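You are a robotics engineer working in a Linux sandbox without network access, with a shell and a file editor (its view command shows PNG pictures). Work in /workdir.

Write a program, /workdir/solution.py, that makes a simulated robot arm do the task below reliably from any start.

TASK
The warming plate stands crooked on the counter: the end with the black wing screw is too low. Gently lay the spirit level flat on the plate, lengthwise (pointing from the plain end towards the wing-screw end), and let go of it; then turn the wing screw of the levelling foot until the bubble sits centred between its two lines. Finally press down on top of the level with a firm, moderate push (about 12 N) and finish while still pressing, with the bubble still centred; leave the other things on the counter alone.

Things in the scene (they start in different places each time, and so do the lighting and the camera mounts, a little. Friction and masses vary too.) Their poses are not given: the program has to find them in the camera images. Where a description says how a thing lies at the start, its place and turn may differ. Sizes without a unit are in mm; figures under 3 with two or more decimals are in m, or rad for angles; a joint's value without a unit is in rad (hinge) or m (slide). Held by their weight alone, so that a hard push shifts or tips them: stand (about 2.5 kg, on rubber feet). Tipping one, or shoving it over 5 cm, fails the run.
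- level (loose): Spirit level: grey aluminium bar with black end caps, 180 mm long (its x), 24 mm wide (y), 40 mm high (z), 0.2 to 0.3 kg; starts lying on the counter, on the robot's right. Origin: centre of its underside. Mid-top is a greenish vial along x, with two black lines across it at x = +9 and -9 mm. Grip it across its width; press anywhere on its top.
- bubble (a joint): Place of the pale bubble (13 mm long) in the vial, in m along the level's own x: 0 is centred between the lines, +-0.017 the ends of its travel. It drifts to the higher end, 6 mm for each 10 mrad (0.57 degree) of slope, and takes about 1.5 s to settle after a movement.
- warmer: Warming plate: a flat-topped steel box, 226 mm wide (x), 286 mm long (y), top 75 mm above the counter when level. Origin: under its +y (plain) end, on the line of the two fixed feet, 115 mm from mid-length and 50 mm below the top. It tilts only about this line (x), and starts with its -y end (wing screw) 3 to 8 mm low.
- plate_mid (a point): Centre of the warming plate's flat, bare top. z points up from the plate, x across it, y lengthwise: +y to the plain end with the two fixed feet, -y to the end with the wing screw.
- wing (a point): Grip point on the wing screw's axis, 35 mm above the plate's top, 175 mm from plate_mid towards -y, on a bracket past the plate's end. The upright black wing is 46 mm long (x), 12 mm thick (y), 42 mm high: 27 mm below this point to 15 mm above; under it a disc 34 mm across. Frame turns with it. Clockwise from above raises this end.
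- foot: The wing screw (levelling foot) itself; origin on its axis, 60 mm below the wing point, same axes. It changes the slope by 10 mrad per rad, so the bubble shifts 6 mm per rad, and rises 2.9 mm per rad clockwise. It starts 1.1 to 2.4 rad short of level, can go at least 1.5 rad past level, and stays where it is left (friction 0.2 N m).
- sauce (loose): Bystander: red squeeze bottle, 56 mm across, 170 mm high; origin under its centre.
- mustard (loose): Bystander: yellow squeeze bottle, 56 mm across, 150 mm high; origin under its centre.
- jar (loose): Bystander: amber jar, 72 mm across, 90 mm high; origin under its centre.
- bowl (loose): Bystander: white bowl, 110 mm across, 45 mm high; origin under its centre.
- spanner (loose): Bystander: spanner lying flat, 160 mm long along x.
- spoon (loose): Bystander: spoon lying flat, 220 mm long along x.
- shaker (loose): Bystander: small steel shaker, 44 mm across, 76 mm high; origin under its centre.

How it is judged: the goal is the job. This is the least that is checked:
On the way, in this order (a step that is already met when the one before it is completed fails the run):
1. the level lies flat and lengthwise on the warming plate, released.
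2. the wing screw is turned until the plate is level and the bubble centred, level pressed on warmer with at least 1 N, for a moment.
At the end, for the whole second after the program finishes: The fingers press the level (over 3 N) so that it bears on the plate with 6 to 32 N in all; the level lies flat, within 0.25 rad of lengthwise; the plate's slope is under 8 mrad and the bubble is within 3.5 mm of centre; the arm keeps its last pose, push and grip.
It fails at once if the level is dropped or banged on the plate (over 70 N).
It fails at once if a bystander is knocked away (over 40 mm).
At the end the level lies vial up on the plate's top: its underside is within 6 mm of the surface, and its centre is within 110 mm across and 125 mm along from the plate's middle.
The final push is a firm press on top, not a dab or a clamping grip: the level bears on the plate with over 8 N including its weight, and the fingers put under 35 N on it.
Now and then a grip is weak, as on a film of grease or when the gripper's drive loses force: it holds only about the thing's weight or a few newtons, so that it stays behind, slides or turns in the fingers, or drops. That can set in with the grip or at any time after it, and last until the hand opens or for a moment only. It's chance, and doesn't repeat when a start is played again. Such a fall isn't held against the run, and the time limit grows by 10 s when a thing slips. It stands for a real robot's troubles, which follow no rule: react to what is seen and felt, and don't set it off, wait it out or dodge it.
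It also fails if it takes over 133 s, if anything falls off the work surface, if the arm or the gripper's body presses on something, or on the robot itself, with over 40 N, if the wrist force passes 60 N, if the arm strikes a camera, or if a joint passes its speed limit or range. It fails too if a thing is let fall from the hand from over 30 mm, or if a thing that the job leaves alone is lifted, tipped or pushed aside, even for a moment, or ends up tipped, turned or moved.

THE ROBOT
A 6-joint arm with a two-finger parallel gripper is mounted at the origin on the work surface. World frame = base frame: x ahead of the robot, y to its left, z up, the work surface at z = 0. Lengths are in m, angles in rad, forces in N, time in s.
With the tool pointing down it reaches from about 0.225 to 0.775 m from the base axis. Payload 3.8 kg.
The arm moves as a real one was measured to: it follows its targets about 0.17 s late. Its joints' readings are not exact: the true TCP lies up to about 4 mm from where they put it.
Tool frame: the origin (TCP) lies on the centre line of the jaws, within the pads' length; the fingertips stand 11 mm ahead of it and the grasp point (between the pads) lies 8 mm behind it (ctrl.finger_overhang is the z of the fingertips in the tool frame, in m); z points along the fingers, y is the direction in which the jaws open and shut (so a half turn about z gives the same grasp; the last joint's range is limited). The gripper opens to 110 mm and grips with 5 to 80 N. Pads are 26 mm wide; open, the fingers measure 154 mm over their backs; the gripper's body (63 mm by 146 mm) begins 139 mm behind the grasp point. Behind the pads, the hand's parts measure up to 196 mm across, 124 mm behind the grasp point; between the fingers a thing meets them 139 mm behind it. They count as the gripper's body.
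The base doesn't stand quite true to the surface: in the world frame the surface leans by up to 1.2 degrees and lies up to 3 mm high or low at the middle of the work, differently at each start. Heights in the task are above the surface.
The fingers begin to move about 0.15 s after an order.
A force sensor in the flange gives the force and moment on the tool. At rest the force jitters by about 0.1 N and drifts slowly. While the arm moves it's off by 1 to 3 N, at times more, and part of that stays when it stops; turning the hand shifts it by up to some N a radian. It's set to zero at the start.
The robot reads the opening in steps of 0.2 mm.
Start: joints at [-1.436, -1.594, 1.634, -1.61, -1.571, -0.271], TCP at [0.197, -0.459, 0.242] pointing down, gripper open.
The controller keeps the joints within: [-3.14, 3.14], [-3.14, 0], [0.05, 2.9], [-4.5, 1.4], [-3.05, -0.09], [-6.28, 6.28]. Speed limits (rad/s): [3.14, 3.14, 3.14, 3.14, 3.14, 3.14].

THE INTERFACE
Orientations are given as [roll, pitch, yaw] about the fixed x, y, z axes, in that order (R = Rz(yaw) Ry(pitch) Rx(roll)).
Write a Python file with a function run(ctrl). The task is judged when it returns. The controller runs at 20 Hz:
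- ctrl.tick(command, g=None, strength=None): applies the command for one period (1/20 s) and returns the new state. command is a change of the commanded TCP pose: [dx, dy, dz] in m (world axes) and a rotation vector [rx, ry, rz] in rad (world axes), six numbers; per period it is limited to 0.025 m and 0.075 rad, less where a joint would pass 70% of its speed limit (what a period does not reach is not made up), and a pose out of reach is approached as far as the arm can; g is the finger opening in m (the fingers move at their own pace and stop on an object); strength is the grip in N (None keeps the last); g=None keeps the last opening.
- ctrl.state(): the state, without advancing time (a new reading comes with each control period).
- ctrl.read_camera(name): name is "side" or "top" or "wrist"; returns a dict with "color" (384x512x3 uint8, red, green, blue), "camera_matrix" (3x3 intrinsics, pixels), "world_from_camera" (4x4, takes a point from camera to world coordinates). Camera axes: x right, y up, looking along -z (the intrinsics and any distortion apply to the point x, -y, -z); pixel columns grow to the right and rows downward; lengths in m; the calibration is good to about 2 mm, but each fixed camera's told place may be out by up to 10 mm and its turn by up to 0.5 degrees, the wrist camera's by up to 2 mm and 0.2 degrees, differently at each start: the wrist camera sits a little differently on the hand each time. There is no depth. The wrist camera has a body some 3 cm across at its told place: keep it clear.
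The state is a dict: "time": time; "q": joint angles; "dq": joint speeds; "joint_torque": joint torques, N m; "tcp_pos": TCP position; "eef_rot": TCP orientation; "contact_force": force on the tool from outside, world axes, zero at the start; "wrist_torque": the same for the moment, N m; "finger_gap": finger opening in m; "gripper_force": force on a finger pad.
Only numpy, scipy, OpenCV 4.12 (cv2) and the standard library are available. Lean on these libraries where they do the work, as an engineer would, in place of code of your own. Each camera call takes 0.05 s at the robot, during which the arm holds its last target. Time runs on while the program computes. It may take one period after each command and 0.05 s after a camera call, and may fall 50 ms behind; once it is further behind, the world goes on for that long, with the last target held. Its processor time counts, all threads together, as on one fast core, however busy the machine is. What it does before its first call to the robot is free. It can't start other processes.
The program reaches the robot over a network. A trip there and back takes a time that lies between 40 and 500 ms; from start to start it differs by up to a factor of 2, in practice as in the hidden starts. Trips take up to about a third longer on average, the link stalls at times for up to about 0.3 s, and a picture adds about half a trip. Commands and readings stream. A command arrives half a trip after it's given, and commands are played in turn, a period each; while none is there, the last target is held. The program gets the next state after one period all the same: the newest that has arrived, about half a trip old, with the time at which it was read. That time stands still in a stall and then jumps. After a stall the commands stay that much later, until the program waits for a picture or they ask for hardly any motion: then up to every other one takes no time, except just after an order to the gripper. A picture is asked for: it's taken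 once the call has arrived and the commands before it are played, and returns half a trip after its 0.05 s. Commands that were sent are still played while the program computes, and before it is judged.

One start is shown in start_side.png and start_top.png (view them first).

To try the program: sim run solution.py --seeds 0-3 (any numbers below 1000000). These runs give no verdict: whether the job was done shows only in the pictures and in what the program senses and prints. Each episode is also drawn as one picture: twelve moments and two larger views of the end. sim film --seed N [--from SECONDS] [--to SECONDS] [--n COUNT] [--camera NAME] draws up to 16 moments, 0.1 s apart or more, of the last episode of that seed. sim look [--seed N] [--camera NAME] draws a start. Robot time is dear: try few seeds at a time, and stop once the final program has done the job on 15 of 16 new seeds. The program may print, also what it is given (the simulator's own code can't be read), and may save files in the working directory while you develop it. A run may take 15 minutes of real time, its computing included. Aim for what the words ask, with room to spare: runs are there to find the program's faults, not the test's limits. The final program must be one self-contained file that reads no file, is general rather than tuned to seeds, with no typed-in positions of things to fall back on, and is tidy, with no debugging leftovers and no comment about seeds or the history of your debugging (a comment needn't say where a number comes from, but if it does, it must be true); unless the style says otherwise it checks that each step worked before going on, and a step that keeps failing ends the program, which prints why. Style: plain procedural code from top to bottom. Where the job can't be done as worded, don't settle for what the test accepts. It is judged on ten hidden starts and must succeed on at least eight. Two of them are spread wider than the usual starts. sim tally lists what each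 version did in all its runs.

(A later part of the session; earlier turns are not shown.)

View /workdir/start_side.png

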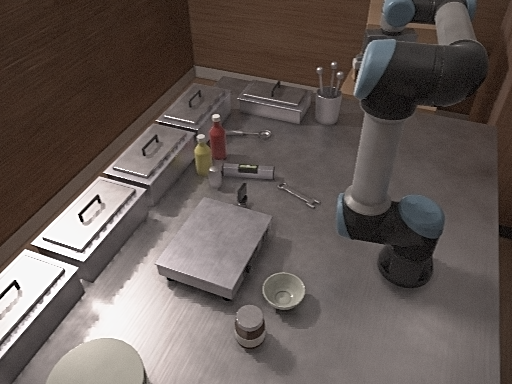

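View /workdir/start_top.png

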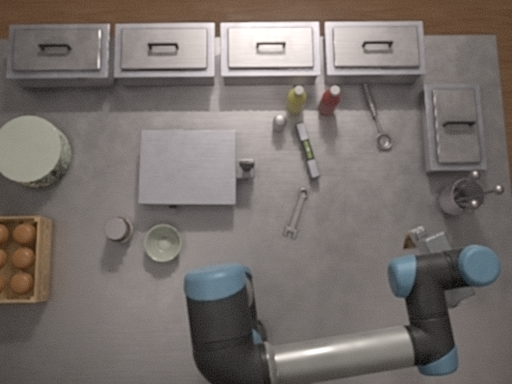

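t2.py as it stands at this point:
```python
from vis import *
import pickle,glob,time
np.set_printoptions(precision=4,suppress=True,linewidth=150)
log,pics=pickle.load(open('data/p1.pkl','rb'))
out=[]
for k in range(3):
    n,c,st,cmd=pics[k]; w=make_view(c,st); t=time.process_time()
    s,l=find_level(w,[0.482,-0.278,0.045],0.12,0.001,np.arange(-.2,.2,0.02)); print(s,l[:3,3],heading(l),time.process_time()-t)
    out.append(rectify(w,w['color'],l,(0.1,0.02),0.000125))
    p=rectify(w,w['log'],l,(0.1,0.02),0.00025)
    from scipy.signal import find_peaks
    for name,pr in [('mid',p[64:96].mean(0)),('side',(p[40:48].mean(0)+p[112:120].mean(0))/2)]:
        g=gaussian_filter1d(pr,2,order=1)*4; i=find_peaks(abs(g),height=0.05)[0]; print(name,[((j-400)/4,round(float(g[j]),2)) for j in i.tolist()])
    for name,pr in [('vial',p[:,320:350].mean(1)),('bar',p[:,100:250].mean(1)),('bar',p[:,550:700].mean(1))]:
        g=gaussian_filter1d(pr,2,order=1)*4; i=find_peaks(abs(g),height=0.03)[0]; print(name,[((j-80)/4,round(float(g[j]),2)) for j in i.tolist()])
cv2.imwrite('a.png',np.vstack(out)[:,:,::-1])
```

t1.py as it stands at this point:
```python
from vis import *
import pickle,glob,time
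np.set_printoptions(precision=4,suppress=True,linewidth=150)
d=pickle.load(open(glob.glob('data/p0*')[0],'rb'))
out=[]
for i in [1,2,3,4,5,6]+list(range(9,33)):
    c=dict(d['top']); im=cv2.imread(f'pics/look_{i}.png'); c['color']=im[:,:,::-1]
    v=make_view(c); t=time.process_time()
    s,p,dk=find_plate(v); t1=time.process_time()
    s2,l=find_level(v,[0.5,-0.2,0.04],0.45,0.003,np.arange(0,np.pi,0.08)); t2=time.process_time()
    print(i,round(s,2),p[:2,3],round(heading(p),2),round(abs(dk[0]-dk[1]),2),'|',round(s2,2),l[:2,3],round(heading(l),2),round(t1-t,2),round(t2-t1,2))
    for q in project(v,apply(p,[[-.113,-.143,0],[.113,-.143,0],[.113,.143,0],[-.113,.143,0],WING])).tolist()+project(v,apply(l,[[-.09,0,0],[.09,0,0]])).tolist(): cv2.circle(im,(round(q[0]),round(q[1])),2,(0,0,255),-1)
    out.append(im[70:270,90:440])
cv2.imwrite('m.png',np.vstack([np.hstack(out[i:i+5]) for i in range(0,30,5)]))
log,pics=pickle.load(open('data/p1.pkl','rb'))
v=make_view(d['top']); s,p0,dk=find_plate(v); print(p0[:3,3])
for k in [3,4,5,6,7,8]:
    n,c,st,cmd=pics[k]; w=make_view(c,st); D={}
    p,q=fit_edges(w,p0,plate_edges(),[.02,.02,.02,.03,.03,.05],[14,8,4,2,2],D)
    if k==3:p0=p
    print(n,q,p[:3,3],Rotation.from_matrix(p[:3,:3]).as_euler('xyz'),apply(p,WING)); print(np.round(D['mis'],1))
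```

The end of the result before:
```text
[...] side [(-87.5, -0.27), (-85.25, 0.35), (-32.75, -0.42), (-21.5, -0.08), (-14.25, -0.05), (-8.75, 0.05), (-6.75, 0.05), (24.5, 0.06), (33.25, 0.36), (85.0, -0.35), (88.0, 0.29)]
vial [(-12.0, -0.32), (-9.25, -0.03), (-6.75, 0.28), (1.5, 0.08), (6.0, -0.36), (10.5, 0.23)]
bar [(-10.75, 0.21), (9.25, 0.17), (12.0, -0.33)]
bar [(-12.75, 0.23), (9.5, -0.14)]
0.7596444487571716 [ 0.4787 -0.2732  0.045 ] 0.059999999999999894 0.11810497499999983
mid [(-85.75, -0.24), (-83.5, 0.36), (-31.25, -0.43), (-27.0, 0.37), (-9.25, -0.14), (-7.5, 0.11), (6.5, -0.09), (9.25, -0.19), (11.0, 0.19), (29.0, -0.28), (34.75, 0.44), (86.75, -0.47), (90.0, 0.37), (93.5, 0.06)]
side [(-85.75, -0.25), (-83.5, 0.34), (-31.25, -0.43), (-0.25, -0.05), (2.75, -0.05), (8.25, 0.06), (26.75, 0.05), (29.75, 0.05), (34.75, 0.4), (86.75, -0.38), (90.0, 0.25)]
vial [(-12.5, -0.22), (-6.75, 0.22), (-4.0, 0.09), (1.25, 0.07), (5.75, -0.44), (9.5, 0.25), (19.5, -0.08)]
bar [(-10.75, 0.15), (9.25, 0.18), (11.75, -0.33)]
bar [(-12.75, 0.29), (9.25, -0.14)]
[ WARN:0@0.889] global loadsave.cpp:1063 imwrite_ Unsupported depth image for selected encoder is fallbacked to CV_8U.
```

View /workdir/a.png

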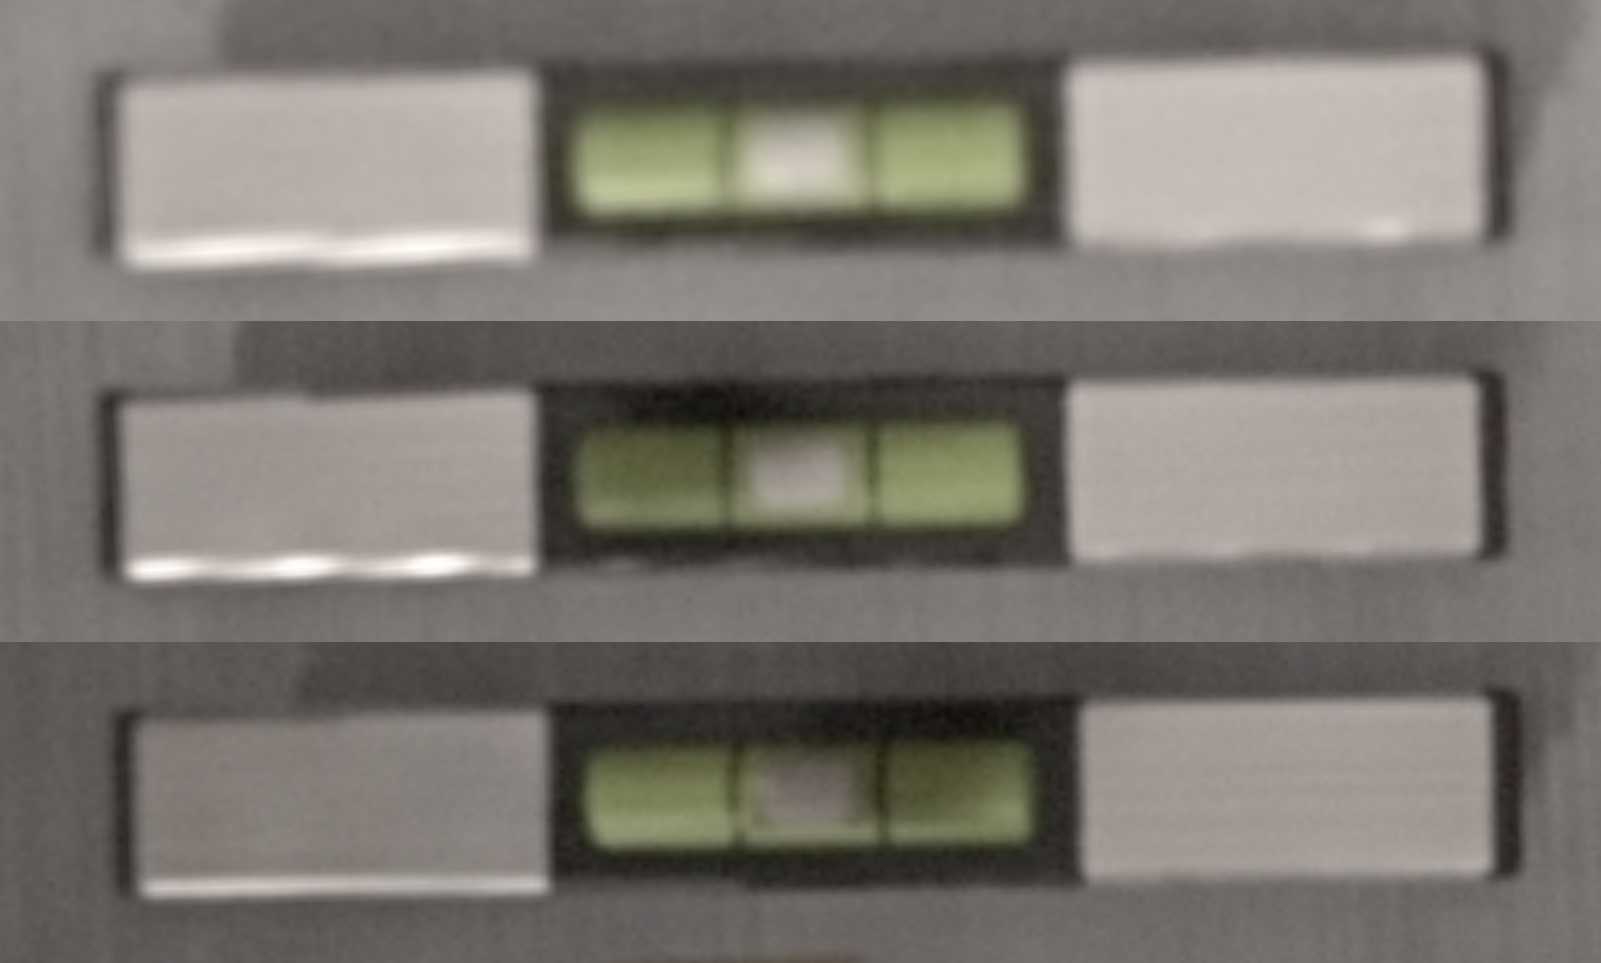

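```bash
cd /workdir; cat > solution.py <<'E'
"""Level the warming plate: lay the spirit level on it, turn the wing screw, press on the level.

Poses are 4x4 matrices with z up. The level's pose is the middle of its top, the plate's pose is
plate_mid, and the hand's pose is the TCP with the tool frame turned half a turn about its x.
"""
import cv2
import numpy as np
from scipy.ndimage import gaussian_filter1d, map_coordinates
from scipy.optimize import least_squares
from scipy.spatial.transform import Rotation

cv2.setNumThreads(1)

# The things (m, rad). Points on the plate are given in its own frame.
PLATE_HALF = np.array([0.113, 0.143])
PLATE_HEIGHT = 0.072
START_SLOPE = 0.0175
HINGE = np.array([0.0, 0.115, -0.050])
WING = np.array([0.0, -0.175, 0.035])
WING_TOP, WING_BOTTOM = 0.015, -0.027
WING_THICKNESS = 0.012
SLOPE_PER_TURN = 0.010
BUBBLE_PER_TURN = 0.006
LEVEL_HALF_LENGTH = 0.090
LEVEL_WIDTH = 0.024
LEVEL_HEIGHT = 0.040
BOTTLE_HEIGHT = 0.170

# The robot (m, N, s).
PERIOD = 0.05
FINGERTIP = 0.011
FULL_OPENING = 0.110
STIFFNESS = 8000.0

# The plan (m, N, s).
TRAVEL_HEIGHT = 0.22
NARROW_OPENING = 0.046
GRIP_DEPTH = 0.028
CARRY_CLEARANCE = 0.030
LEVEL_GRIP = 20.0
WING_GRIP = 45.0
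PRESS_FORCE = 12.0
PRESS_OFFSET = 0.052
BUBBLE_AIM = 0.001
BUBBLE_LIMIT = 0.0025
ATTEMPTS = 4


class StepFailed(Exception):
    """A step could not be done; the message says why."""


# ---------------------------------------------------------------- geometry

def frame(position, yaw=0.0, tilt=(0.0, 0.0)):
    """Pose turned by yaw about its own z, which is tilted from the vertical by a rotation vector."""
    pose = np.eye(4)
    pose[:3, :3] = (Rotation.from_rotvec([*tilt, 0.0]) * Rotation.from_euler("z", yaw)).as_matrix()
    pose[:3, 3] = position
    return pose


def tilt_of(pose):
    x, y, z = pose[:3, 2]
    return np.array([-y, x]) / np.sinc(np.arccos(min(z, 1.0)) / np.pi)


def yaw_of(pose):
    return np.arctan2(pose[1, 0] - pose[0, 1], pose[0, 0] + pose[1, 1])


def moved(pose, x=0.0, y=0.0, z=0.0, roll=0.0, pitch=0.0, yaw=0.0):
    """The pose shifted and turned in its own axes."""
    change = frame([x, y, z])
    change[:3, :3] = Rotation.from_rotvec([roll, pitch, yaw]).as_matrix()
    return pose @ change


def apply(pose, points):
    return np.asarray(points) @ pose[:3, :3].T + pose[:3, 3]


def wrapped(angle, period):
    return (angle + period / 2) % period - period / 2


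def screw_motion(plate, turn):
    """How the plate and all on it move in the world when the screw turns clockwise by turn."""
    hinge = moved(plate, *HINGE)
    return moved(hinge, roll=-SLOPE_PER_TURN * turn) @ np.linalg.inv(hinge)


# ---------------------------------------------------------------- pictures

def make_view(shot):
    color = shot["color"].astype(np.float32)
    camera = shot["world_from_camera"]
    return {"color": color, "grey": np.log(color.mean(axis=2) + 20.0), "eye": camera[:3, 3],
            "P": shot["camera_matrix"] @ np.diag([1.0, -1.0, -1.0]) @ np.linalg.inv(camera)[:3]}


def project(view, points):
    image = np.asarray(points) @ view["P"][:, :3].T + view["P"][:, 3]
    return image[..., :2] / image[..., 2:]


def rectify(view, image, pose, half, res):
    """The image as laid out on the pose's xy plane, res metres a pixel: columns x, rows y."""
    nx, ny = round(half[0] / res), round(half[1] / res)
    grid = np.array([[res, 0, -nx * res], [0, res, -ny * res], [0, 0, 0], [0, 0, 1]])
    return cv2.warpPerspective(image, view["P"] @ pose @ grid, (2 * nx + 1, 2 * ny + 1),
                               flags=cv2.INTER_LINEAR | cv2.WARP_INVERSE_MAP, borderMode=cv2.BORDER_REPLICATE)


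def search(view, image, around, span, res, yaws, score_map):
    """Best score and pose within span of a pose and in its plane; score_map rates a rectified patch."""
    best = (-np.inf, around)
    for yaw in yaws:
        pose = moved(around, yaw=yaw)
        scores = score_map(rectify(view, image, pose, (span, span), res))
        _, score, _, spot = cv2.minMaxLoc(scores)
        if score > best[0]:
            best = (score, moved(pose, *(spot - (np.array(scores.shape[::-1]) - 1) / 2) * res))
    return best


def unhidden(view, points):
    """Which points the wrist camera sees past the fingers and the gripper's body."""
    pixels = project(view, points)
    inside = np.all((pixels > 8) & (pixels < [503, 332]), axis=1)
    to_hand = np.linalg.inv(view["hand"])
    eye = apply(to_hand, view["eye"])
    rays = apply(to_hand, points) - eye
    at_tips = eye + rays * ((-FINGERTIP - eye[2]) / rays[:, 2:])
    return inside & ((at_tips[:, 0] < -0.019) | (np.abs(at_tips[:, 1]) < view["gap"] / 2 - 0.005))


def edge_pair(start, end, count, contrast=0):
    """Samples of an edge and of its twin half a turn away: point, normal (to the right), contrast.

    contrast is +1 if the right side is the brighter one, -1 if the left is, 0 if unknown.
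    """
    along = np.subtract(end, start) / np.linalg.norm(np.subtract(end, start))
    rows = np.c_[np.linspace(start, end, count), np.tile([0, along[1], -along[0], 0, contrast], (count, 1))]
    return np.vstack([rows, rows * [-1, -1, 1, -1, -1, 1, 1]])


PLATE_EDGES = np.vstack([edge_pair([-0.100, -0.143], [0.100, -0.143], 30),
                         edge_pair([0.113, -0.130], [0.113, 0.130], 30)])
LEVEL_EDGES = np.vstack([edge_pair([0.0860, -0.006], [0.0860, 0.006], 6, -1),    # bar to end cap
                         edge_pair([0.0335, -0.006], [0.0335, 0.006], 6, +1),    # vial holder to bar
                         edge_pair([0.0280, -0.003], [0.0280, 0.003], 3, -1),    # end of the vial
                         edge_pair([-0.024, -0.0065], [0.024, -0.0065], 8, -1),  # side of the vial
                         edge_pair([0.040, -0.0115], [0.080, -0.0115], 4),       # sides of the bar
                         edge_pair([-0.080, -0.0115], [-0.040, -0.0115], 4)])


def fit_edges(view, guess, model, spread, reaches):
    """Fit a pose to the edges in a wrist view; returns it with the share of samples that agree.

    spread is the guess's uncertainty along and about its axes; reaches are search widths in pixels.
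    """
    step, spread = np.zeros(6), np.array(spread)
    brightness = view["color"].mean(axis=2)
    for reach in reaches:
        pose = moved(guess, *step)
        rows = model[unhidden(view, apply(pose, model[:, :3]))]
        if len(rows) < 0.3 * len(model):
            return pose, 0.0
        pixels = project(view, apply(pose, rows[:, :3]))
        tangent = project(view, apply(pose, rows[:, :3] + 1e-3 * np.cross([0, 0, 1], rows[:, 3:6]))) - pixels
        tangent /= np.linalg.norm(tangent, axis=1, keepdims=True)
        normal = tangent[:, ::-1] * [-1, 1]
        offsets = np.arange(-reach - 2, reach + 2, 0.2)
        spots = (pixels[:, None, None] + offsets[:, None, None] * normal[:, None, None]
                 + np.arange(-2, 3)[:, None] * tangent[:, None, None])
        profile = map_coordinates(brightness, [spots[..., 1], spots[..., 0]], order=1, mode="nearest").mean(axis=2)
        slope = 5 * gaussian_filter1d(profile, 3.0, axis=1, order=1) / (profile.mean(axis=1, keepdims=True) + 20)
        slope = np.where(rows[:, 6:] == 0, np.abs(slope), slope * rows[:, 6:])
        is_peak = (slope >= np.roll(slope, 1, axis=1)) & (slope >= np.roll(slope, -1, axis=1))
        best = np.argmax(slope * is_peak * np.exp(-0.5 * (offsets / reach) ** 2), axis=1)
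        weight = np.clip(slope[np.arange(len(rows)), best] / 0.04, 0, 1)
        found = pixels + offsets[best, None] * normal

        def misfit(s):
            return np.sum((project(view, apply(moved(guess, *s), rows[:, :3])) - found) * normal, axis=1)

        step = least_squares(lambda s: np.r_[weight * misfit(s), 0.5 * s / spread], step, x_scale=spread,
                             loss="cauchy", f_scale=max(0.5, reach / 4), max_nfev=12).x
    return moved(guess, *step), np.mean((np.abs(misfit(step)) < 1.2) & (weight > 0.3))


def plate_scores(patch, res):
    """Rates each place by how well four edges enclose a bare rectangle of the plate's size."""
    hx, hy = np.round(PLATE_HALF / res).astype(int)
    sides = []
    for image, across, along in ((patch, hx, hy), (patch.T, hy, hx)):
        slope = np.abs(cv2.Sobel(cv2.blur(image, (1, 9)), cv2.CV_32F, 1, 0)) / 8
        line = cv2.blur(slope / (slope + 0.015), (1, 2 * along - 7))[along:-along]
        sides.append(line[:, :-2 * across] * line[:, 2 * across:])
    slope = np.hypot(*np.gradient(cv2.GaussianBlur(patch, (0, 0), 1.0)))
    clutter = cv2.blur(np.clip(slope / 0.03, 0, 1) ** 2, (2 * hx - 11, 2 * hy - 11))[hy:-hy, hx:-hx]
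    return np.abs(sides[0] * sides[1].T) ** 0.25 - 2 * clutter


def below_centre(view, height):
    """The level pose at a given height that lies in the middle of the picture."""
    return frame(back_project(view, np.array(view["grey"].shape[::-1]) / 2, height))


def back_project(view, pixel, height):
    ray = np.linalg.solve(view["P"][:, :3], [*pixel, 1.0])
    return view["eye"] + ray * (height - view["eye"][2]) / ray[2]


def spot_plate(top):
    """Rough pose of the plate in the top view; the darker end is the one with the wing."""
    res = 0.003
    score, pose = search(top, top["grey"], below_centre(top, PLATE_HEIGHT), 0.62, res,
                         np.arange(0, np.pi, 0.04), lambda patch: plate_scores(patch, res))
    if score < 0.35:
        raise StepFailed(f"the top camera does not show the plate (score {score:.2f})")
    return min(pose, moved(pose, yaw=np.pi),
               key=lambda p: np.percentile(rectify(top, top["grey"], moved(p, *WING), (0.02, 0.02), res), 10))


def spot_bottles(top):
    """Places of the red and yellow things in the top view."""
    hue, saturation, value = cv2.split(cv2.cvtColor(top["color"], cv2.COLOR_RGB2HSV))
    mask = (((hue < 70) | (hue > 335)) & (saturation > 0.45) & (value > 45)).astype(np.uint8)
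    centres = cv2.connectedComponentsWithStats(cv2.morphologyEx(mask, cv2.MORPH_OPEN, np.ones((7, 7))))[3]
    return [back_project(top, centre, BOTTLE_HEIGHT / 2)[:2] for centre in centres[1:]]


def level_features(color):
    red, green, blue = cv2.split(np.log(color + 20.0))
    return cv2.merge([(red + green + blue) / 3, 3 * green - 1.5 * (red + blue), 3 * (green - red)])


def spot_level(view, around, span, res, yaws):
    """Score and rough pose of the level, by matching a drawing of its top."""
    nx, ny = 8 * int(0.088 / res), 8 * int(0.010 / res)
    x, y = np.abs(np.meshgrid(np.arange(-nx, nx + 1), np.arange(-ny, ny + 1))) * res / 8
    drawing = np.full(x.shape + (3,), 150, np.float32)
    drawing[(x < 0.0335) | (x > 0.086)] = 50
    drawing[(x < 0.028) & (y < 0.0065)] = (128, 150, 90)
    template = level_features(cv2.GaussianBlur(drawing, (0, 0), 6.0)[::8, ::8])
    return search(view, level_features(view["color"]), around, span, res, yaws,
                  lambda patch: cv2.matchTemplate(patch, template, cv2.TM_CCOEFF_NORMED))


def fit_level(view, guess):
    return fit_edges(view, guess, LEVEL_EDGES, [0.01, 0.01, 0.02, 0.005, 0.1, 0.1], [10, 6, 3, 2])


def outlines(image, blur):
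    """Band-pass filter that brings out faint and strong outlines alike."""
    return np.tanh((cv2.GaussianBlur(image, (0, 0), blur) - cv2.GaussianBlur(image, (0, 0), 3 * blur)) / 0.08)


def spot_wing(view, plate):
    """Score and pose of the wing point, from a view straight down the screw."""
    res = 0.0005
    top = moved(plate, *WING + [0, 0, WING_TOP])
    distance = view["eye"][2] - top[2, 3]
    x, y = np.abs(np.meshgrid(np.arange(-56, 57), np.arange(-44, 45))) * res
    disc = np.hypot(x, y) < 0.017 * distance / (distance + WING_TOP - WING_BOTTOM)
    blade = np.hypot(np.maximum(x - 0.019, 0), np.maximum(y - 0.002, 0)) < 0.004
    template = outlines(np.float32(disc | blade) * -0.4, 1.5)
    score, pose = search(view, view["grey"], top, 0.038, res, np.arange(0, np.pi, 0.03),
                         lambda patch: cv2.matchTemplate(outlines(patch, 1.5), template, cv2.TM_CCOEFF_NORMED))
    return score, moved(pose, z=-WING_TOP)


def read_bubble(view, level):
    """The bubble's place along the level's x, from midway between the lines; None if it isn't seen."""
    res = 0.0001
    strip = rectify(view, view["color"], level, (0.027, 0.0025), res).mean(axis=0)
    x = (np.arange(len(strip)) - len(strip) // 2) * res
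    red, green, blue = np.log(strip.T + 5.0)
    lines = gaussian_filter1d(green, 7.0, order=2)
    shifts = np.arange(-0.002, 0.002, res)
    middle = shifts[np.argmax(np.interp(shifts - 0.009, x, lines) + np.interp(shifts + 0.009, x, lines))]
    tint = gaussian_filter1d(green - (red + blue) / 2, 3.0)
    places = np.arange(-0.019, 0.019, res)
    shapes = gaussian_filter1d((np.abs(x - places[:, None]) < 0.0063).astype(float), 8.0, axis=1)
    match = np.corrcoef(-tint, shapes)[0, 1:]
    return places[np.argmax(match)] - middle if match.max() > 0.7 else None


# ---------------------------------------------------------------- the arm
# arm holds the controller and the commanded pose as [x, y, z, tilt x, tilt y, yaw], yaw unwrapped.

def pose_of(target):
    return frame(target[:3], target[5], target[3:5])


def sensed_hand(state):
    pose = frame(state["tcp_pos"])
    pose[:3, :3] = Rotation.from_euler("xyz", state["eef_rot"]).as_matrix() * [1, -1, -1]
    return pose


def report(arm, text):
    print(f"{arm['ctrl'].state()['time']:6.1f} s  {text}")


def command(arm, target):
    turn = pose_of(target)[:3, :3] @ pose_of(arm["target"])[:3, :3].T
    state = arm["ctrl"].tick(np.r_[target[:3] - arm["target"][:3], Rotation.from_matrix(turn).as_rotvec()],
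                             arm["opening"], arm["grip"])
    arm["target"] = target
    return state


def hold(arm, seconds):
    return [command(arm, arm["target"]) for _ in range(round(seconds / PERIOD))]


def settle(arm):
    """Wait until the readings show all commands played out, whatever the link's delay."""
    sent = arm["ctrl"].state()["time"]
    hold(arm, arm["delay"])
    for _ in range(40):
        state = command(arm, arm["target"])
        if state["time"] > sent + arm["delay"] and np.abs(state["dq"]).max() < 0.01:
            break


def steady_force(arm):
    settle(arm)
    return np.mean([state["contact_force"] for state in hold(arm, 0.25)], axis=0)


def target_for(arm, pose, period=2 * np.pi):
    """The pose as a target, its yaw (modulo period) near the present one but clear of the last joint's limits."""
    state = arm["ctrl"].state()
    yaw = arm["target"][5]
    last_joint = state["q"][5] - wrapped(yaw - yaw_of(sensed_hand(state)), 2 * np.pi)
    turns = wrapped(yaw_of(pose) - yaw, period) + period * np.array([-1, 0, 1])
    cost = np.abs(turns) + 0.1 * np.abs(last_joint - turns) + 5 * np.maximum(np.abs(last_joint - turns) - 3.0, 0)
    return np.r_[pose[:3, 3], tilt_of(pose), yaw + turns[np.argmin(cost)]]


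def either_way(arm, pose):
    """The pose or its half turn, whichever the hand reaches more easily."""
    return pose_of(target_for(arm, pose, np.pi))


def follow(arm, targets, speed=0.35, spin=1.3, stop=None):
    """Move smoothly through the targets; returns False if stop(state) cut the motion short."""
    path = np.array([arm["target"], *targets])
    legs = np.diff(path, axis=0)
    shift, turn = np.linalg.norm(legs[:, :3], axis=1), np.linalg.norm(legs[:, 3:], axis=1)
    times = np.r_[0, np.cumsum(np.max([shift / speed, turn / spin, (turn + shift / 0.4) / 1.9], axis=0) + 1e-3)]
    ticks = np.linspace(0, times[-1], int(times[-1] / PERIOD) + 2)
    ramp = np.hanning(11) / np.hanning(11).sum()
    steps = [np.convolve(np.diff(np.interp(ticks, times, axis)), ramp)[1:-1] for axis in path.T]
    for target in path[0] + np.cumsum(steps, axis=1).T:
        state = command(arm, target)
        if stop is not None and stop(state):
            return False
    return True


def move(arm, *poses, speed=0.35, stop=None):
    return follow(arm, [target_for(arm, pose) for pose in poses], speed, stop=stop)


def at_height(pose, height):
    return frame([*pose[:2, 3], height], yaw_of(pose), tilt_of(pose))


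def rise(arm, height):
    if arm["target"][2] < height:
        move(arm, at_height(pose_of(arm["target"]), height), speed=0.25)


def camera_over(arm, pose, height):
    """Hand pose with the pose's axes and the TCP at height, that puts the camera on the pose's z axis."""
    return moved(pose, -arm["camera"][0], -arm["camera"][1], height - pose[2, 3])


def look(arm):
    """A wrist view, taken at rest."""
    hold(arm, 0.35)
    shot = arm["ctrl"].read_camera("wrist")
    view = make_view(shot)
    view["hand"] = shot["world_from_camera"] @ arm["hand_in_camera"]
    view["gap"] = min(arm["ctrl"].state()["finger_gap"], FULL_OPENING)
    if np.linalg.norm(view["hand"][:3, 3] - arm["target"][:3]) > 0.004:
        settle(arm)
        arm["target"] = target_for(arm, sensed_hand(arm["ctrl"].state()))
    return view


def set_fingers(arm, opening, grip=None):
    """Order the fingers, wait until they have stopped and return their gap."""
    arm["opening"], arm["grip"] = opening, grip
    states = hold(arm, arm["delay"] + 0.15)
    for _ in range(50):
        states += hold(arm, PERIOD)
        now, before = states[-1], states[-4]
        steady = now["time"] > before["time"] + 0.1 and abs(now["finger_gap"] - before["finger_gap"]) < 0.0005
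        if abs(now["finger_gap"] - opening) < 0.002 or (steady and now["gripper_force"] > 1.0):
            break
    return states[-1]["finger_gap"]


def touch_down(arm, depth, force):
    """Creep down until the hand feels force; returns the free reading, or None after depth without contact.

    The command never leads the last reading by much, which bounds the overshoot whatever the delay.
    """
    free = steady_force(arm)
    floor = arm["target"][2] - depth
    state = arm["ctrl"].state()
    for _ in range(300):
        if state["contact_force"][2] - free[2] > force:
            return free
        if state["tcp_pos"][2] < floor:
            break
        step = np.clip(0.0014 - (state["tcp_pos"][2] - arm["target"][2]), 0, 0.0003)
        state = command(arm, arm["target"] - [0, 0, step, 0, 0, 0])
    return None


def start_arm(ctrl):
    """Set up the arm's record; one picture shows the camera's mount and, by its duration, the link's delay."""
    before = ctrl.state()["time"]
    shot = ctrl.read_camera("wrist")
    state = ctrl.state()
    hand = sensed_hand(state)
    hand_in_camera = np.linalg.inv(shot["world_from_camera"]) @ hand
    return {"ctrl": ctrl, "target": np.r_[hand[:3, 3], tilt_of(hand), yaw_of(hand)], "home": hand,
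            "opening": FULL_OPENING, "grip": None, "hand_in_camera": hand_in_camera,
            "camera": np.linalg.inv(hand_in_camera)[:3, 3],
            "delay": np.clip(state["time"] - before, 0.1, 0.6) + 0.2}


# ---------------------------------------------------------------- laying the level on the plate

def survey_plate(arm, plate):
    """The plate's full pose, from a wrist view that shows all four edges."""
    for attempt in range(ATTEMPTS):
        move(arm, at_height(moved(plate, y=-0.035, yaw=np.pi / 2), 0.275 + 0.01 * attempt))
        view = look(arm)
        _, rough = search(view, cv2.GaussianBlur(view["grey"], (0, 0), 1.5), plate, 0.175, 0.003,
                          np.arange(-0.08, 0.09, 0.02), lambda patch: plate_scores(patch, 0.003))
        fitted, agreement = max((fit_edges(view, guess, PLATE_EDGES, [0.02, 0.02, 0.02, 0.03, 0.02, 0.05], reaches)
                                 for guess, reaches in ((rough, [6, 4, 2, 2]), (plate, [14, 8, 4, 2, 2]))),
                                key=lambda result: result[1])
        report(arm, f"plate at {fitted[:3, 3].round(4)}, tilt {tilt_of(fitted).round(3)}, agreement {agreement:.2f}")
        if agreement > 0.6 and abs(fitted[2, 3] - PLATE_HEIGHT) < 0.02 and np.linalg.norm(tilt_of(fitted)) < 0.07:
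            return fitted
    raise StepFailed("the plate's edges could not be measured")


def supports(plate, position):
    """Poses at a place (x, y) for a level standing on the counter and on the plate's plane."""
    counter = moved(screw_motion(plate, START_SLOPE / SLOPE_PER_TURN) @ plate, z=-0.075)
    return [moved(plane, *apply(np.linalg.inv(plane), [*position, plane[2, 3]])[:2], LEVEL_HEIGHT)
            for plane in (counter, plate)]


def spot_level_from_top(top, plate):
    """Rough pose of the level anywhere in the top view."""
    score, level = spot_level(top, below_centre(top, LEVEL_HEIGHT), 0.55, 0.003, np.arange(0, np.pi, 0.08))
    if score < 0.55:
        raise StepFailed(f"the level is nowhere to be seen with its vial up (score {score:.2f})")
    return level


def facing_base(pose):
    """The pose or its half turn, whichever puts the wrist camera on the side away from the base."""
    return pose if pose[:2, 0] @ pose[:2, 3] < 0 else moved(pose, yaw=np.pi)


def find_level(arm, plate, guess):
    """The level's pose, sought from above around a guess on the counter and on the plate; None if not there."""
    rise(arm, TRAVEL_HEIGHT)
    arm["opening"] = FULL_OPENING
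    move(arm, camera_over(arm, facing_base(guess), TRAVEL_HEIGHT))
    view = look(arm)
    score, rough = max((spot_level(view, around, 0.22, 0.002, np.arange(0, np.pi, 0.08))
                        for around in supports(plate, guess[:2, 3])), key=lambda result: result[0])
    level, agreement = fit_level(view, rough)
    report(arm, f"level at {level[:3, 3].round(4)}, score {score:.2f}, agreement {agreement:.2f}")
    return resting(plate, level) if score > 0.5 and agreement > 0.5 else None


def resting(plate, level):
    """The level's pose with its support's tilt, which is better known, unless it clearly leans."""
    support = min(supports(plate, level[:2, 3]), key=lambda pose: abs(pose[2, 3] - level[2, 3]))
    if np.linalg.norm(tilt_of(level) - tilt_of(support)) > 0.06:
        return level
    return frame(level[:3, 3], yaw_of(level), tilt_of(support))


def lies_well(plate, level):
    """Whether the level lies flat, lengthwise and wholly on the plate."""
    relative = np.linalg.inv(plate) @ level
    return (np.all(np.abs(relative[:3, 3] - [0, 0, LEVEL_HEIGHT]) < [0.05, 0.04, 0.008])
            and abs(relative[0, 0]) < 0.1 and abs(relative[2, 0]) < 0.06)


def grip_level(arm, plate, level):
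    """Close the fingers across the level's middle; returns its pose, or None if it isn't held."""
    level = facing_base(level)
    arm["opening"] = NARROW_OPENING
    above = moved(level, x=0.025, z=0.05)
    move(arm, at_height(above, max(TRAVEL_HEIGHT, above[2, 3])), above, speed=0.25)
    level, agreement = fit_level(look(arm), level)
    report(arm, f"close up at {level[:3, 3].round(4)}, agreement {agreement:.2f}")
    if agreement < 0.5:
        return None
    level = resting(plate, level)
    move(arm, moved(level, z=0.04), moved(level, z=FINGERTIP - GRIP_DEPTH), speed=0.12)
    gap = set_fingers(arm, 0.0, LEVEL_GRIP)
    report(arm, f"gripped, gap {1000 * gap:.1f} mm")
    return level if abs(gap - LEVEL_WIDTH) < 0.005 else None


def level_lost(state):
    return state["finger_gap"] < LEVEL_WIDTH - 0.008


def level_in_hand(arm, expected):
    """The level's pose relative to the hand; None if it can't be made out."""
    view = look(arm)
    if level_lost(arm["ctrl"].state()):
        return None
    for pitch in (0.0, 0.2, -0.2, 0.45, -0.45):
        for drop in (0.0, 0.014):
            guess = view["hand"] @ moved(frame([0, 0, -drop]), pitch=pitch) @ expected
            level, agreement = fit_level(view, guess)
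            if agreement > 0.7:
                seen = np.linalg.inv(view["hand"]) @ level
                report(arm, f"in hand at {seen[:3, 3].round(4)}, pitch {-seen[2, 0]:.3f}, agreement {agreement:.2f}")
                return seen
    return None


def has_slipped(expected, seen):
    return seen is None or abs(seen[2, 3] - expected[2, 3]) > 0.005 or abs(seen[2, 0] - expected[2, 0]) > 0.08


def carry_path(start, goal, obstacles):
    """Shortest way between two targets, by one via point, that keeps the level clear of tall things."""
    offsets = np.arange(-0.2, 0.21, 0.04)
    vias = np.array([(start + goal) / 2 + [dx, dy, 0, 0, 0, share * (goal[5] - start[5])]
                     for dx in offsets for dy in offsets for share in (-0.5, -0.25, 0, 0.25, 0.5)])
    steps = np.linspace(0.05, 1, 20)[:, None, None]
    paths = np.concatenate([start + steps * (vias - start), vias + steps * (goal - vias)])
    clearance = np.full(paths.shape[:2], 0.04)
    for place, radius in obstacles:
        dx, dy = place[0] - paths[..., 0], place[1] - paths[..., 1]
        cos, sin = np.cos(paths[..., 5]), np.sin(paths[..., 5])
        beyond = np.maximum(np.abs(dx * cos + dy * sin) - LEVEL_HALF_LENGTH, 0)
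        beside = np.maximum(np.abs(dy * cos - dx * sin) - LEVEL_WIDTH, 0)
        clearance = np.minimum(clearance, np.hypot(beyond, beside) - radius)
    length = np.linalg.norm((vias - start)[:, :2], axis=1) + np.linalg.norm((goal - vias)[:, :2], axis=1)
    reach = np.linalg.norm(vias[:, :2], axis=1)
    cost = length - 20 * clearance.min(axis=0) - 20 * clearance.mean(axis=0) + 10 * ((reach < 0.3) | (reach > 0.72))
    best = np.argmin(cost)
    if clearance[:, best].min() > 0.008:
        return [vias[best], goal]
    lift = [0, 0, BOTTLE_HEIGHT - PLATE_HEIGHT, 0, 0, 0]
    return [start + lift, goal + lift, goal]


def set_down(arm, place, held, margin):
    """Lower the held level until it rests at place, creeping over the last margin, and let go."""
    hand = place @ np.linalg.inv(held)
    if move(arm, moved(hand, z=margin), speed=0.06, stop=level_lost):
        free = touch_down(arm, margin + 0.012, 4.0)
        if free is None and not level_lost(arm["ctrl"].state()):
            raise StepFailed("the level meets nothing where it should be set down")
        report(arm, f"set down {1000 * (arm['target'][2] - hand[2, 3]):.1f} mm from the expected height")
    set_fingers(arm, NARROW_OPENING)


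def transfer_level(arm, plate, level, bottles):
    """One try at bringing the level to the plate; returns where it was left, as far as is known."""
    picked = grip_level(arm, plate, level)
    if picked is None:
        set_fingers(arm, NARROW_OPENING)
        return level
    held = np.linalg.inv(pose_of(arm["target"])) @ picked
    place = either_way(arm, moved(plate, z=LEVEL_HEIGHT, yaw=np.pi / 2))
    over_plate = moved(place, z=CARRY_CLEARANCE) @ np.linalg.inv(held)
    lifted = at_height(pose_of(arm["target"]), max(over_plate[2, 3], arm["target"][2] + 0.02))
    seen = level_in_hand(arm, held) if move(arm, lifted, speed=0.15, stop=level_lost) else None
    if has_slipped(held, seen):
        report(arm, "the level slipped on lifting")
        if not level_lost(arm["ctrl"].state()):
            set_down(arm, picked, held if seen is None else seen, 0.025 if seen is None else 0.012)
        return picked

    obstacles = [(bottle, 0.033) for bottle in bottles] + [(apply(plate, WING), 0.026)]
    path = carry_path(arm["target"], target_for(arm, over_plate), obstacles)
    seen = level_in_hand(arm, held) if follow(arm, path, speed=0.22, stop=level_lost) else None
    if level_lost(arm["ctrl"].state()):
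        report(arm, "the level slipped out on the way")
        return sensed_hand(arm["ctrl"].state())
    if has_slipped(held, seen):
        report(arm, "the level slipped on the way")
        set_down(arm, place, held if seen is None else seen, 0.025 if seen is None else 0.012)
    else:
        set_down(arm, place, held, 0.006)
    return place


def lay_level(arm, plate, guess, bottles):
    """Bring the level onto the plate, fetching it again if it slips; returns its pose there."""
    for _ in range(ATTEMPTS):
        level = find_level(arm, plate, guess)
        if level is None:
            move(arm, arm["home"])
            hold(arm, 0.3)
            guess = spot_level_from_top(make_view(arm["ctrl"].read_camera("top")), plate)
            continue
        if lies_well(plate, level):
            return level
        guess = transfer_level(arm, plate, level, bottles)
        if lies_well(plate, guess):
            rise(arm, guess[2, 3] + 0.045)
            level, agreement = fit_level(look(arm), guess)
            report(arm, f"laid at {level[:3, 3].round(4)}, agreement {agreement:.2f}")
            if agreement > 0.6 and lies_well(plate, level):
                return resting(plate, level)
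    raise StepFailed("the level could not be laid on the plate")


# ---------------------------------------------------------------- levelling

def bubble_in_view(view, plate, level):
    """The level's pose and the bubble's place towards the plate's plain end (None if unreadable)."""
    fitted, agreement = fit_level(view, level)
    if agreement < 0.5 or not lies_well(plate, fitted):
        return level, None
    bubble = read_bubble(view, fitted)
    return resting(plate, fitted), None if bubble is None else bubble * np.sign(fitted[:3, 0] @ plate[:3, 1])


def measure_bubble(arm, plate, level):
    """Look straight down on the vial until it has been read; returns the level's pose and the bubble's place."""
    for attempt in range(ATTEMPTS):
        level = either_way(arm, level)
        move(arm, moved(camera_over(arm, level, level[2, 3] + 0.045), y=0.015 * attempt))
        level, bubble = bubble_in_view(look(arm), plate, level)
        if bubble is not None:
            report(arm, f"bubble at {1000 * bubble:+.2f} mm")
            return level, bubble
    raise StepFailed("the bubble could not be read")


def measure_wing(arm, plate):
    """The wing's pose. Two views half a turn apart cancel the error in the camera's mount."""
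    for attempt in range(ATTEMPTS):
        sights = []
        for half_turn in (0.0, np.pi):
            if sights and "camera_error" in arm:
                return frame(sights[0][:3, 3] - pose_of(arm["target"])[:3, :3] @ arm["camera_error"],
                             yaw_of(sights[0]), tilt_of(plate))
            axis = frame(apply(plate, WING), arm["target"][5] + half_turn + 0.5 * attempt, tilt_of(plate))
            move(arm, camera_over(arm, axis, axis[2, 3] + 0.05))
            score, wing = spot_wing(look(arm), plate)
            report(arm, f"wing at {wing[:3, 3].round(4)}, yaw {wrapped(yaw_of(wing), np.pi):.2f}, score {score:.2f}")
            if score < 0.3:
                break
            sights.append(wing)
        if len(sights) == 2:
            error = (sights[1][:3, 3] - sights[0][:3, 3]) / 2
            twist = wrapped(yaw_of(sights[1]) - yaw_of(sights[0]), np.pi)
            if np.linalg.norm(error) < 0.005 and abs(twist) < 0.25:
                arm["camera_error"] = pose_of(arm["target"])[:3, :3].T @ error
                return frame(sights[0][:3, 3] + error, yaw_of(sights[0]) + twist / 2, tilt_of(plate))
    raise StepFailed("the wing screw could not be made out")


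def turn_wing(arm, plate, turn):
    """Grip the wing, turn it clockwise by turn while following its rise, and let go."""
    wing = either_way(arm, measure_wing(arm, plate))
    grasp = moved(wing, z=-0.004)
    arm["opening"] = NARROW_OPENING
    move(arm, moved(wing, z=0.045))
    move(arm, grasp, speed=0.1)
    gap = set_fingers(arm, 0.0, WING_GRIP)
    report(arm, f"wing gripped, gap {1000 * gap:.1f} mm; turning {turn:+.2f} rad")
    if abs(gap - WING_THICKNESS) < 0.006:
        end = target_for(arm, screw_motion(plate, turn) @ grasp)
        end[5] = arm["target"][5] - turn
        follow(arm, [end], spin=0.8)
        hold(arm, 0.3)
    set_fingers(arm, NARROW_OPENING)
    move(arm, moved(pose_of(arm["target"]), z=0.055), speed=0.15)


def level_plate(arm, plate, level):
    """Turn the screw until the bubble is centred; returns the poses of the plate and the level."""
    level, bubble = measure_bubble(arm, plate, level)
    for attempt in range(ATTEMPTS + 1):
        if abs(bubble) < (BUBBLE_AIM if attempt < 2 else BUBBLE_LIMIT):
            return plate, level
        if attempt < ATTEMPTS:
            turn = np.clip(bubble / BUBBLE_PER_TURN, -2.6, 2.6)
            turn_wing(arm, plate, turn)
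            motion = screw_motion(plate, turn)
            level, left = measure_bubble(arm, motion @ plate, motion @ level)
            plate, bubble = screw_motion(plate, (bubble - left) / BUBBLE_PER_TURN) @ plate, left
    raise StepFailed(f"the bubble stays {1000 * bubble:.1f} mm off centre")


# ---------------------------------------------------------------- pressing

def press_level(arm, plate, level):
    """Press beside the vial with closed fingertips; returns the bubble's place under the push, or None."""
    level = either_way(arm, level)
    spot = moved(level, x=PRESS_OFFSET, z=FINGERTIP)
    spot[:3, 3] -= spot[:3, :3] @ arm.get("camera_error", np.zeros(3))
    set_fingers(arm, 0.0, LEVEL_GRIP)
    move(arm, moved(spot, z=0.02), moved(spot, z=0.006), speed=0.08)
    free = touch_down(arm, 0.014, 2.0)
    if free is None:
        return None
    for _ in range(8):
        error = steady_force(arm) - free - PRESS_FORCE * level[:3, 2]
        report(arm, f"push error {error.round(1)} N")
        if abs(error[2]) < 1.0 and np.linalg.norm(error[:2]) < 2.0:
            break
        follow(arm, [arm["target"] + np.r_[np.clip(0.8 * error / STIFFNESS, -0.001, 0.001), 0, 0, 0]])
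    hold(arm, 1.0)
    view = look(arm)
    push = (steady_force(arm) - free) @ level[:3, 2]
    bubble = read_bubble(view, fit_level(view, level)[0])
    report(arm, f"pressing with {push:.1f} N, bubble at {bubble}")
    return bubble if abs(push - PRESS_FORCE) < 3.0 else None


def run(ctrl):
    arm = start_arm(ctrl)
    try:
        top = make_view(ctrl.read_camera("top"))
        plate = survey_plate(arm, spot_plate(top))
        level = lay_level(arm, plate, spot_level_from_top(top, plate), spot_bottles(top))
        for _ in range(2):
            plate, level = level_plate(arm, plate, level)
            bubble = press_level(arm, plate, level)
            if bubble is not None and abs(bubble) < BUBBLE_LIMIT:
                report(arm, "done")
                return
            rise(arm, level[2, 3] + 0.045)
            set_fingers(arm, NARROW_OPENING)
        raise StepFailed("no steady push with the bubble centred")
    except StepFailed as failure:
        report(arm, f"stopped: {failure}")
E
cat > rec.py <<'E'

_run=run
def run(ctrl):
    import pickle,time,traceback
    log=[];pics=[]
    class W:
        def state(s): return ctrl.state()
        def tick(s,c,g=None,st=None):
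            r=ctrl.tick(c,g,st); log.append((np.array(c),g,r)); return r
        def read_camera(s,n):
            r=ctrl.read_camera(n); pics.append((n,r,ctrl.state())); return r
    try: _run(W())
    except Exception: print(traceback.format_exc())
    fn='data/r_%d.pkl'%int(time.time()*1000); pickle.dump((log,pics),open(fn,'wb')); print(fn)
E
cat > t3.py <<'E'
from solution import *
import pickle,glob,time
np.set_printoptions(precision=4,suppress=True,linewidth=150)
d=pickle.load(open(glob.glob('data/p0*')[0],'rb'))
top=make_view(d['top']); p=spot_plate(top); print(p[:3,3],yaw_of(p),spot_bottles(top),spot_level_from_top(top,p)[:3,3])
log,pics=pickle.load(open('data/p1.pkl','rb'))
def V(k):
    n,c,st,cmd=pics[k]; w=make_view(c); w['hand']=sensed_hand(st); w['gap']=st['finger_gap']; return w
pl,a=fit_edges(V(3),p,PLATE_EDGES,[0.02, 0.02, 0.02, 0.03, 0.02, 0.05],[14,8,4,2,2]); print(pl[:3,3],tilt_of(pl),a)
for k in range(3):
    t=time.process_time()
    for ar in supports(pl,[.48,-.28]):
        s,l=spot_level(V(k),ar,0.22,0.002,np.arange(0,np.pi,0.08)); l2,a=fit_level(V(k),l); print(s,l[:3,3],l2[:3,3],tilt_of(l2),yaw_of(l2),a,read_bubble(V(k),l2))
    print(time.process_time()-t)
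for k in range(3,8):
    t=time.process_time(); s,w=spot_wing(V(k),pl); print(s,w[:3,3],yaw_of(w),time.process_time()-t)
for i in [1,2,3,4,5,6]+list(range(9,33)):
    c=dict(d['top']); im=cv2.imread(f'pics/look_{i}.png'); c['color']=im[:,:,::-1]; v=make_view(c)
    p=spot_plate(v); l=spot_level_from_top(v,p); b=spot_bottles(v)
    st=np.r_[l[:3,3],0,0,yaw_of(l)]; g=np.r_[p[:3,3],0,0,yaw_of(l)+wrapped(yaw_of(p)+np.pi/2-yaw_of(l),np.pi)]
    path=carry_path(st,g,[(x,0.033) for x in b]+[(apply(p,WING),.026)])
    print(i,p[:2,3],l[:2,3],[x.round(2).tolist() for x in b if abs(x[1]+.2)<.4 and x[0]<.9],len(path),path[0][[0,1,5]])
E
python3 t3.py
```

```text
[0.4847 0.1943 0.072 ] -0.30159265358979354 [array([1.0266, 0.7292]), array([1.0443, 0.6341]), array([1.0497, 0.5746]), array([1.057 , 0.5257]), array([1.0537, 0.4645]), array([1.0365, 0.4375]), array([1.0443, 0.3697]), array([1.0495, 0.2634]), array([1.0577, 0.2278]), array([ 1.0584, -0.0849]), array([ 1.0469, -0.1932]), array([ 1.057 , -0.2454]), array([ 1.0572, -0.3486]), array([ 1.0549, -0.3963]), array([ 1.0523, -0.4435]), array([ 1.0504, -0.5213]), array([ 1.057 , -0.5623]), array([ 1.0579, -0.6288]), array([ 1.0598, -0.7094]), array([1.0195, 0.3252]), array([0.984 , 0.7679]), array([0.9881, 0.5098]), array([ 0.7166, -0.1248]), array([ 0.6891, -0.286 ]), array([0.2488, 0.6461]), array([0.3104, 0.5674]), array([0.2142, 0.5683])] [ 0.4804 -0.2785  0.04  ]
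[0.4797 0.1993 0.0767] [ 0.0277 -0.0122] 1.0
0.8539760112762451 [ 0.4794 -0.2724  0.0386] [ 0.4794 -0.2731  0.0423] [ 0.0108 -0.0042] 0.04018874072939457 1.0 -0.00010000000000011215
0.6494916081428528 [ 0.4914 -0.2723  0.1038] [ 0.4794 -0.2731  0.0424] [ 0.0275 -0.0051] 0.03939746940552134 1.0 -1.1275702593849246e-16
0.7800196109999997
0.8279119729995728 [ 0.4795 -0.2744  0.0386] [ 0.4795 -0.2737  0.0416] [0.0108 0.0044] 0.0400482053804541 1.0 -0.00010000000000011345
0.5221318006515503 [ 0.479  -0.2748  0.1036] [ 0.4803 -0.2744  0.0747] [0.0054 0.2667] 0.04285645683938834 0.5967741935483871 0.0005999999999998689
1.101059014
0.8049302101135254 [ 0.4775 -0.2745  0.0385] [ 0.4796 -0.274   0.0418] [0.0108 0.0057] 0.04074525643078347 0.9516129032258065 9.999999999988989e-05
0.4894229471683502 [ 0.4889 -0.2736  0.1037] [ 0.4862 -0.2731  0.0865] [ 0.0271 -0.0057] 0.089370633676883 0.37037037037037035 None
1.1046158540000004
0.4265105724334717 [0.4338 0.0372 0.1067] 1.3069801783289077 0.4394360019999999
0.3679784834384918 [0.4303 0.0259 0.1063] 1.4269801783289078 0.1275144810000004
0.38414767384529114 [0.43   0.0219 0.1062] 1.5169801783289076 0.12602786099999985
0.2905749976634979 [0.4357 0.0257 0.1064] 0.9169801783289078 0.12526921199999919
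0.4041195213794708 [0.4299 0.0375 0.1066] 1.4269801783289078 0.12638000099999935
1 [0.4847 0.1943] [ 0.4804 -0.2785] [[0.72, -0.12], [0.69, -0.28]] 2 [0.5626 0.1179 1.2692]
2 [0.5311 0.1905] [ 0.4675 -0.4073] [[0.71, -0.15], [0.7, -0.31]] 2 [0.3393 0.0516 0.08  ]
3 [0.5056 0.1617] [ 0.525  -0.3255] [[0.72, -0.21], [0.69, -0.29]] 2 [ 0.3553 -0.0019  0.64  ]
4 [0.5524 0.1163] [ 0.4214 -0.2104] [[0.73, -0.3], [0.73, -0.17]] 2 [0.4469 0.073  1.6908]
5 [0.5375 0.2103] [ 0.3899 -0.3095] [[0.7, -0.14], [0.69, -0.24]] 2 [ 0.4237  0.1504 -1.0181]
6 [0.5173 0.2219] [ 0.6318 -0.3415] [[0.72, -0.27], [0.71, -0.19]] 3 [ 0.6318 -0.3415  2.88  ]
9 [0.4559 0.2514] [ 0.4793 -0.3659] [[0.67, -0.3], [0.67, -0.13]] 2 [0.3076 0.1428 2.88  ]
10 [0.5828 0.2411] [ 0.381  -0.3734] [[0.71, -0.17], [0.69, -0.34]] 2 [0.3619 0.1338 0.4   ]
11 [0.5304 0.1788] [ 0.5706 -0.2102] [[0.7, -0.16], [0.69, -0.31]] 2 [0.3505 0.0243 1.7308]
12 [0.5411 0.1033] [ 0.4597 -0.3468] [[0.7, -0.18], [0.68, -0.26]] 2 [ 0.3404 -0.0418  0.16  ]
13 [0.5125 0.0741] [ 0.5761 -0.2877] [[0.71, -0.3], [0.68, -0.06]] 3 [ 0.5761 -0.2877  0.4   ]
14 [0.549  0.2163] [ 0.3718 -0.3834] [[0.74, -0.2], [0.72, -0.32]] 2 [ 0.6604 -0.0036  2.4   ]
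15 [0.6091 0.1876] [ 0.6021 -0.2458] [[0.72, -0.34], [0.69, -0.17]] 2 [ 0.4056 -0.1091  1.7708]
16 [0.4903 0.0982] [ 0.5065 -0.3352] [[0.71, -0.25], [0.71, -0.17]] 2 [0.3384 0.0415 1.8681]
17 [0.5026 0.1843] [ 0.5461 -0.407 ] [[0.69, -0.17], [0.68, -0.33]] 2 [0.3244 0.0487 1.7708]
18 [0.4741 0.1515] [ 0.5565 -0.3416] [] 2 [0.6353 0.1049 1.7308]
19 [0.6119 0.1434] [ 0.5199 -0.3983] [[0.69, -0.22], [0.67, -0.29]] 2 [0.4059 0.0325 3.04  ]
20 [0.5253 0.1237] [ 0.5284 -0.2509] [[0.7, -0.28], [0.66, -0.2]] 2 [ 0.3268 -0.0236  1.6108]
21 [0.502  0.0993] [ 0.5193 -0.2618] [[0.72, -0.18], [0.7, -0.26]] 2 [ 0.6306 -0.0013  1.3492]
22 [0.5233 0.1426] [ 0.5566 -0.393 ] [[0.71, -0.22], [0.66, -0.31]] 2 [ 0.34   -0.0852  1.7708]
23 [0.481  0.2103] [ 0.5279 -0.3895] [[0.69, -0.15], [0.67, -0.25]] 2 [0.3044 0.0304 0.4   ]
24 [0.5573 0.1892] [ 0.44   -0.1761] [[0.71, -0.25], [0.7, -0.16]] 2 [0.2986 0.0866 3.04  ]
25 [0.6293 0.1558] [ 0.5441 -0.4142] [[0.74, -0.18], [0.73, -0.29]] 2 [0.5067 0.0708 1.4081]
26 [0.4651 0.1537] [ 0.4499 -0.4095] [[0.72, -0.21], [0.67, -0.29]] 2 [0.6175 0.0321 2.32  ]
27 [0.5116 0.1556] [ 0.3996 -0.3929] [[0.71, -0.18], [0.69, -0.27]] 2 [0.2956 0.0813 1.3492]
28 [0.5462 0.077 ] [ 0.648  -0.3313] [[0.73, -0.13]] 3 [ 0.648  -0.3313  0.56  ]
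29 [0.5822 0.1955] [ 0.4578 -0.4268] [[0.68, -0.19], [0.68, -0.3]] 2 [0.4    0.0843 2.32  ]
30 [0.5824 0.1327] [ 0.5494 -0.4345] [[0.73, -0.29], [0.73, -0.18]] 2 [0.3659 0.0091 0.    ]
31 [0.4821 0.2218] [ 0.4946 -0.4087] [[0.72, -0.3], [0.72, -0.14]] 2 [0.6084 0.1065 1.3092]
32 [0.5552 0.1491] [ 0.5074 -0.3565] [[0.7, -0.27], [0.69, -0.18]] 2 [0.3313 0.0563 0.7346]
```

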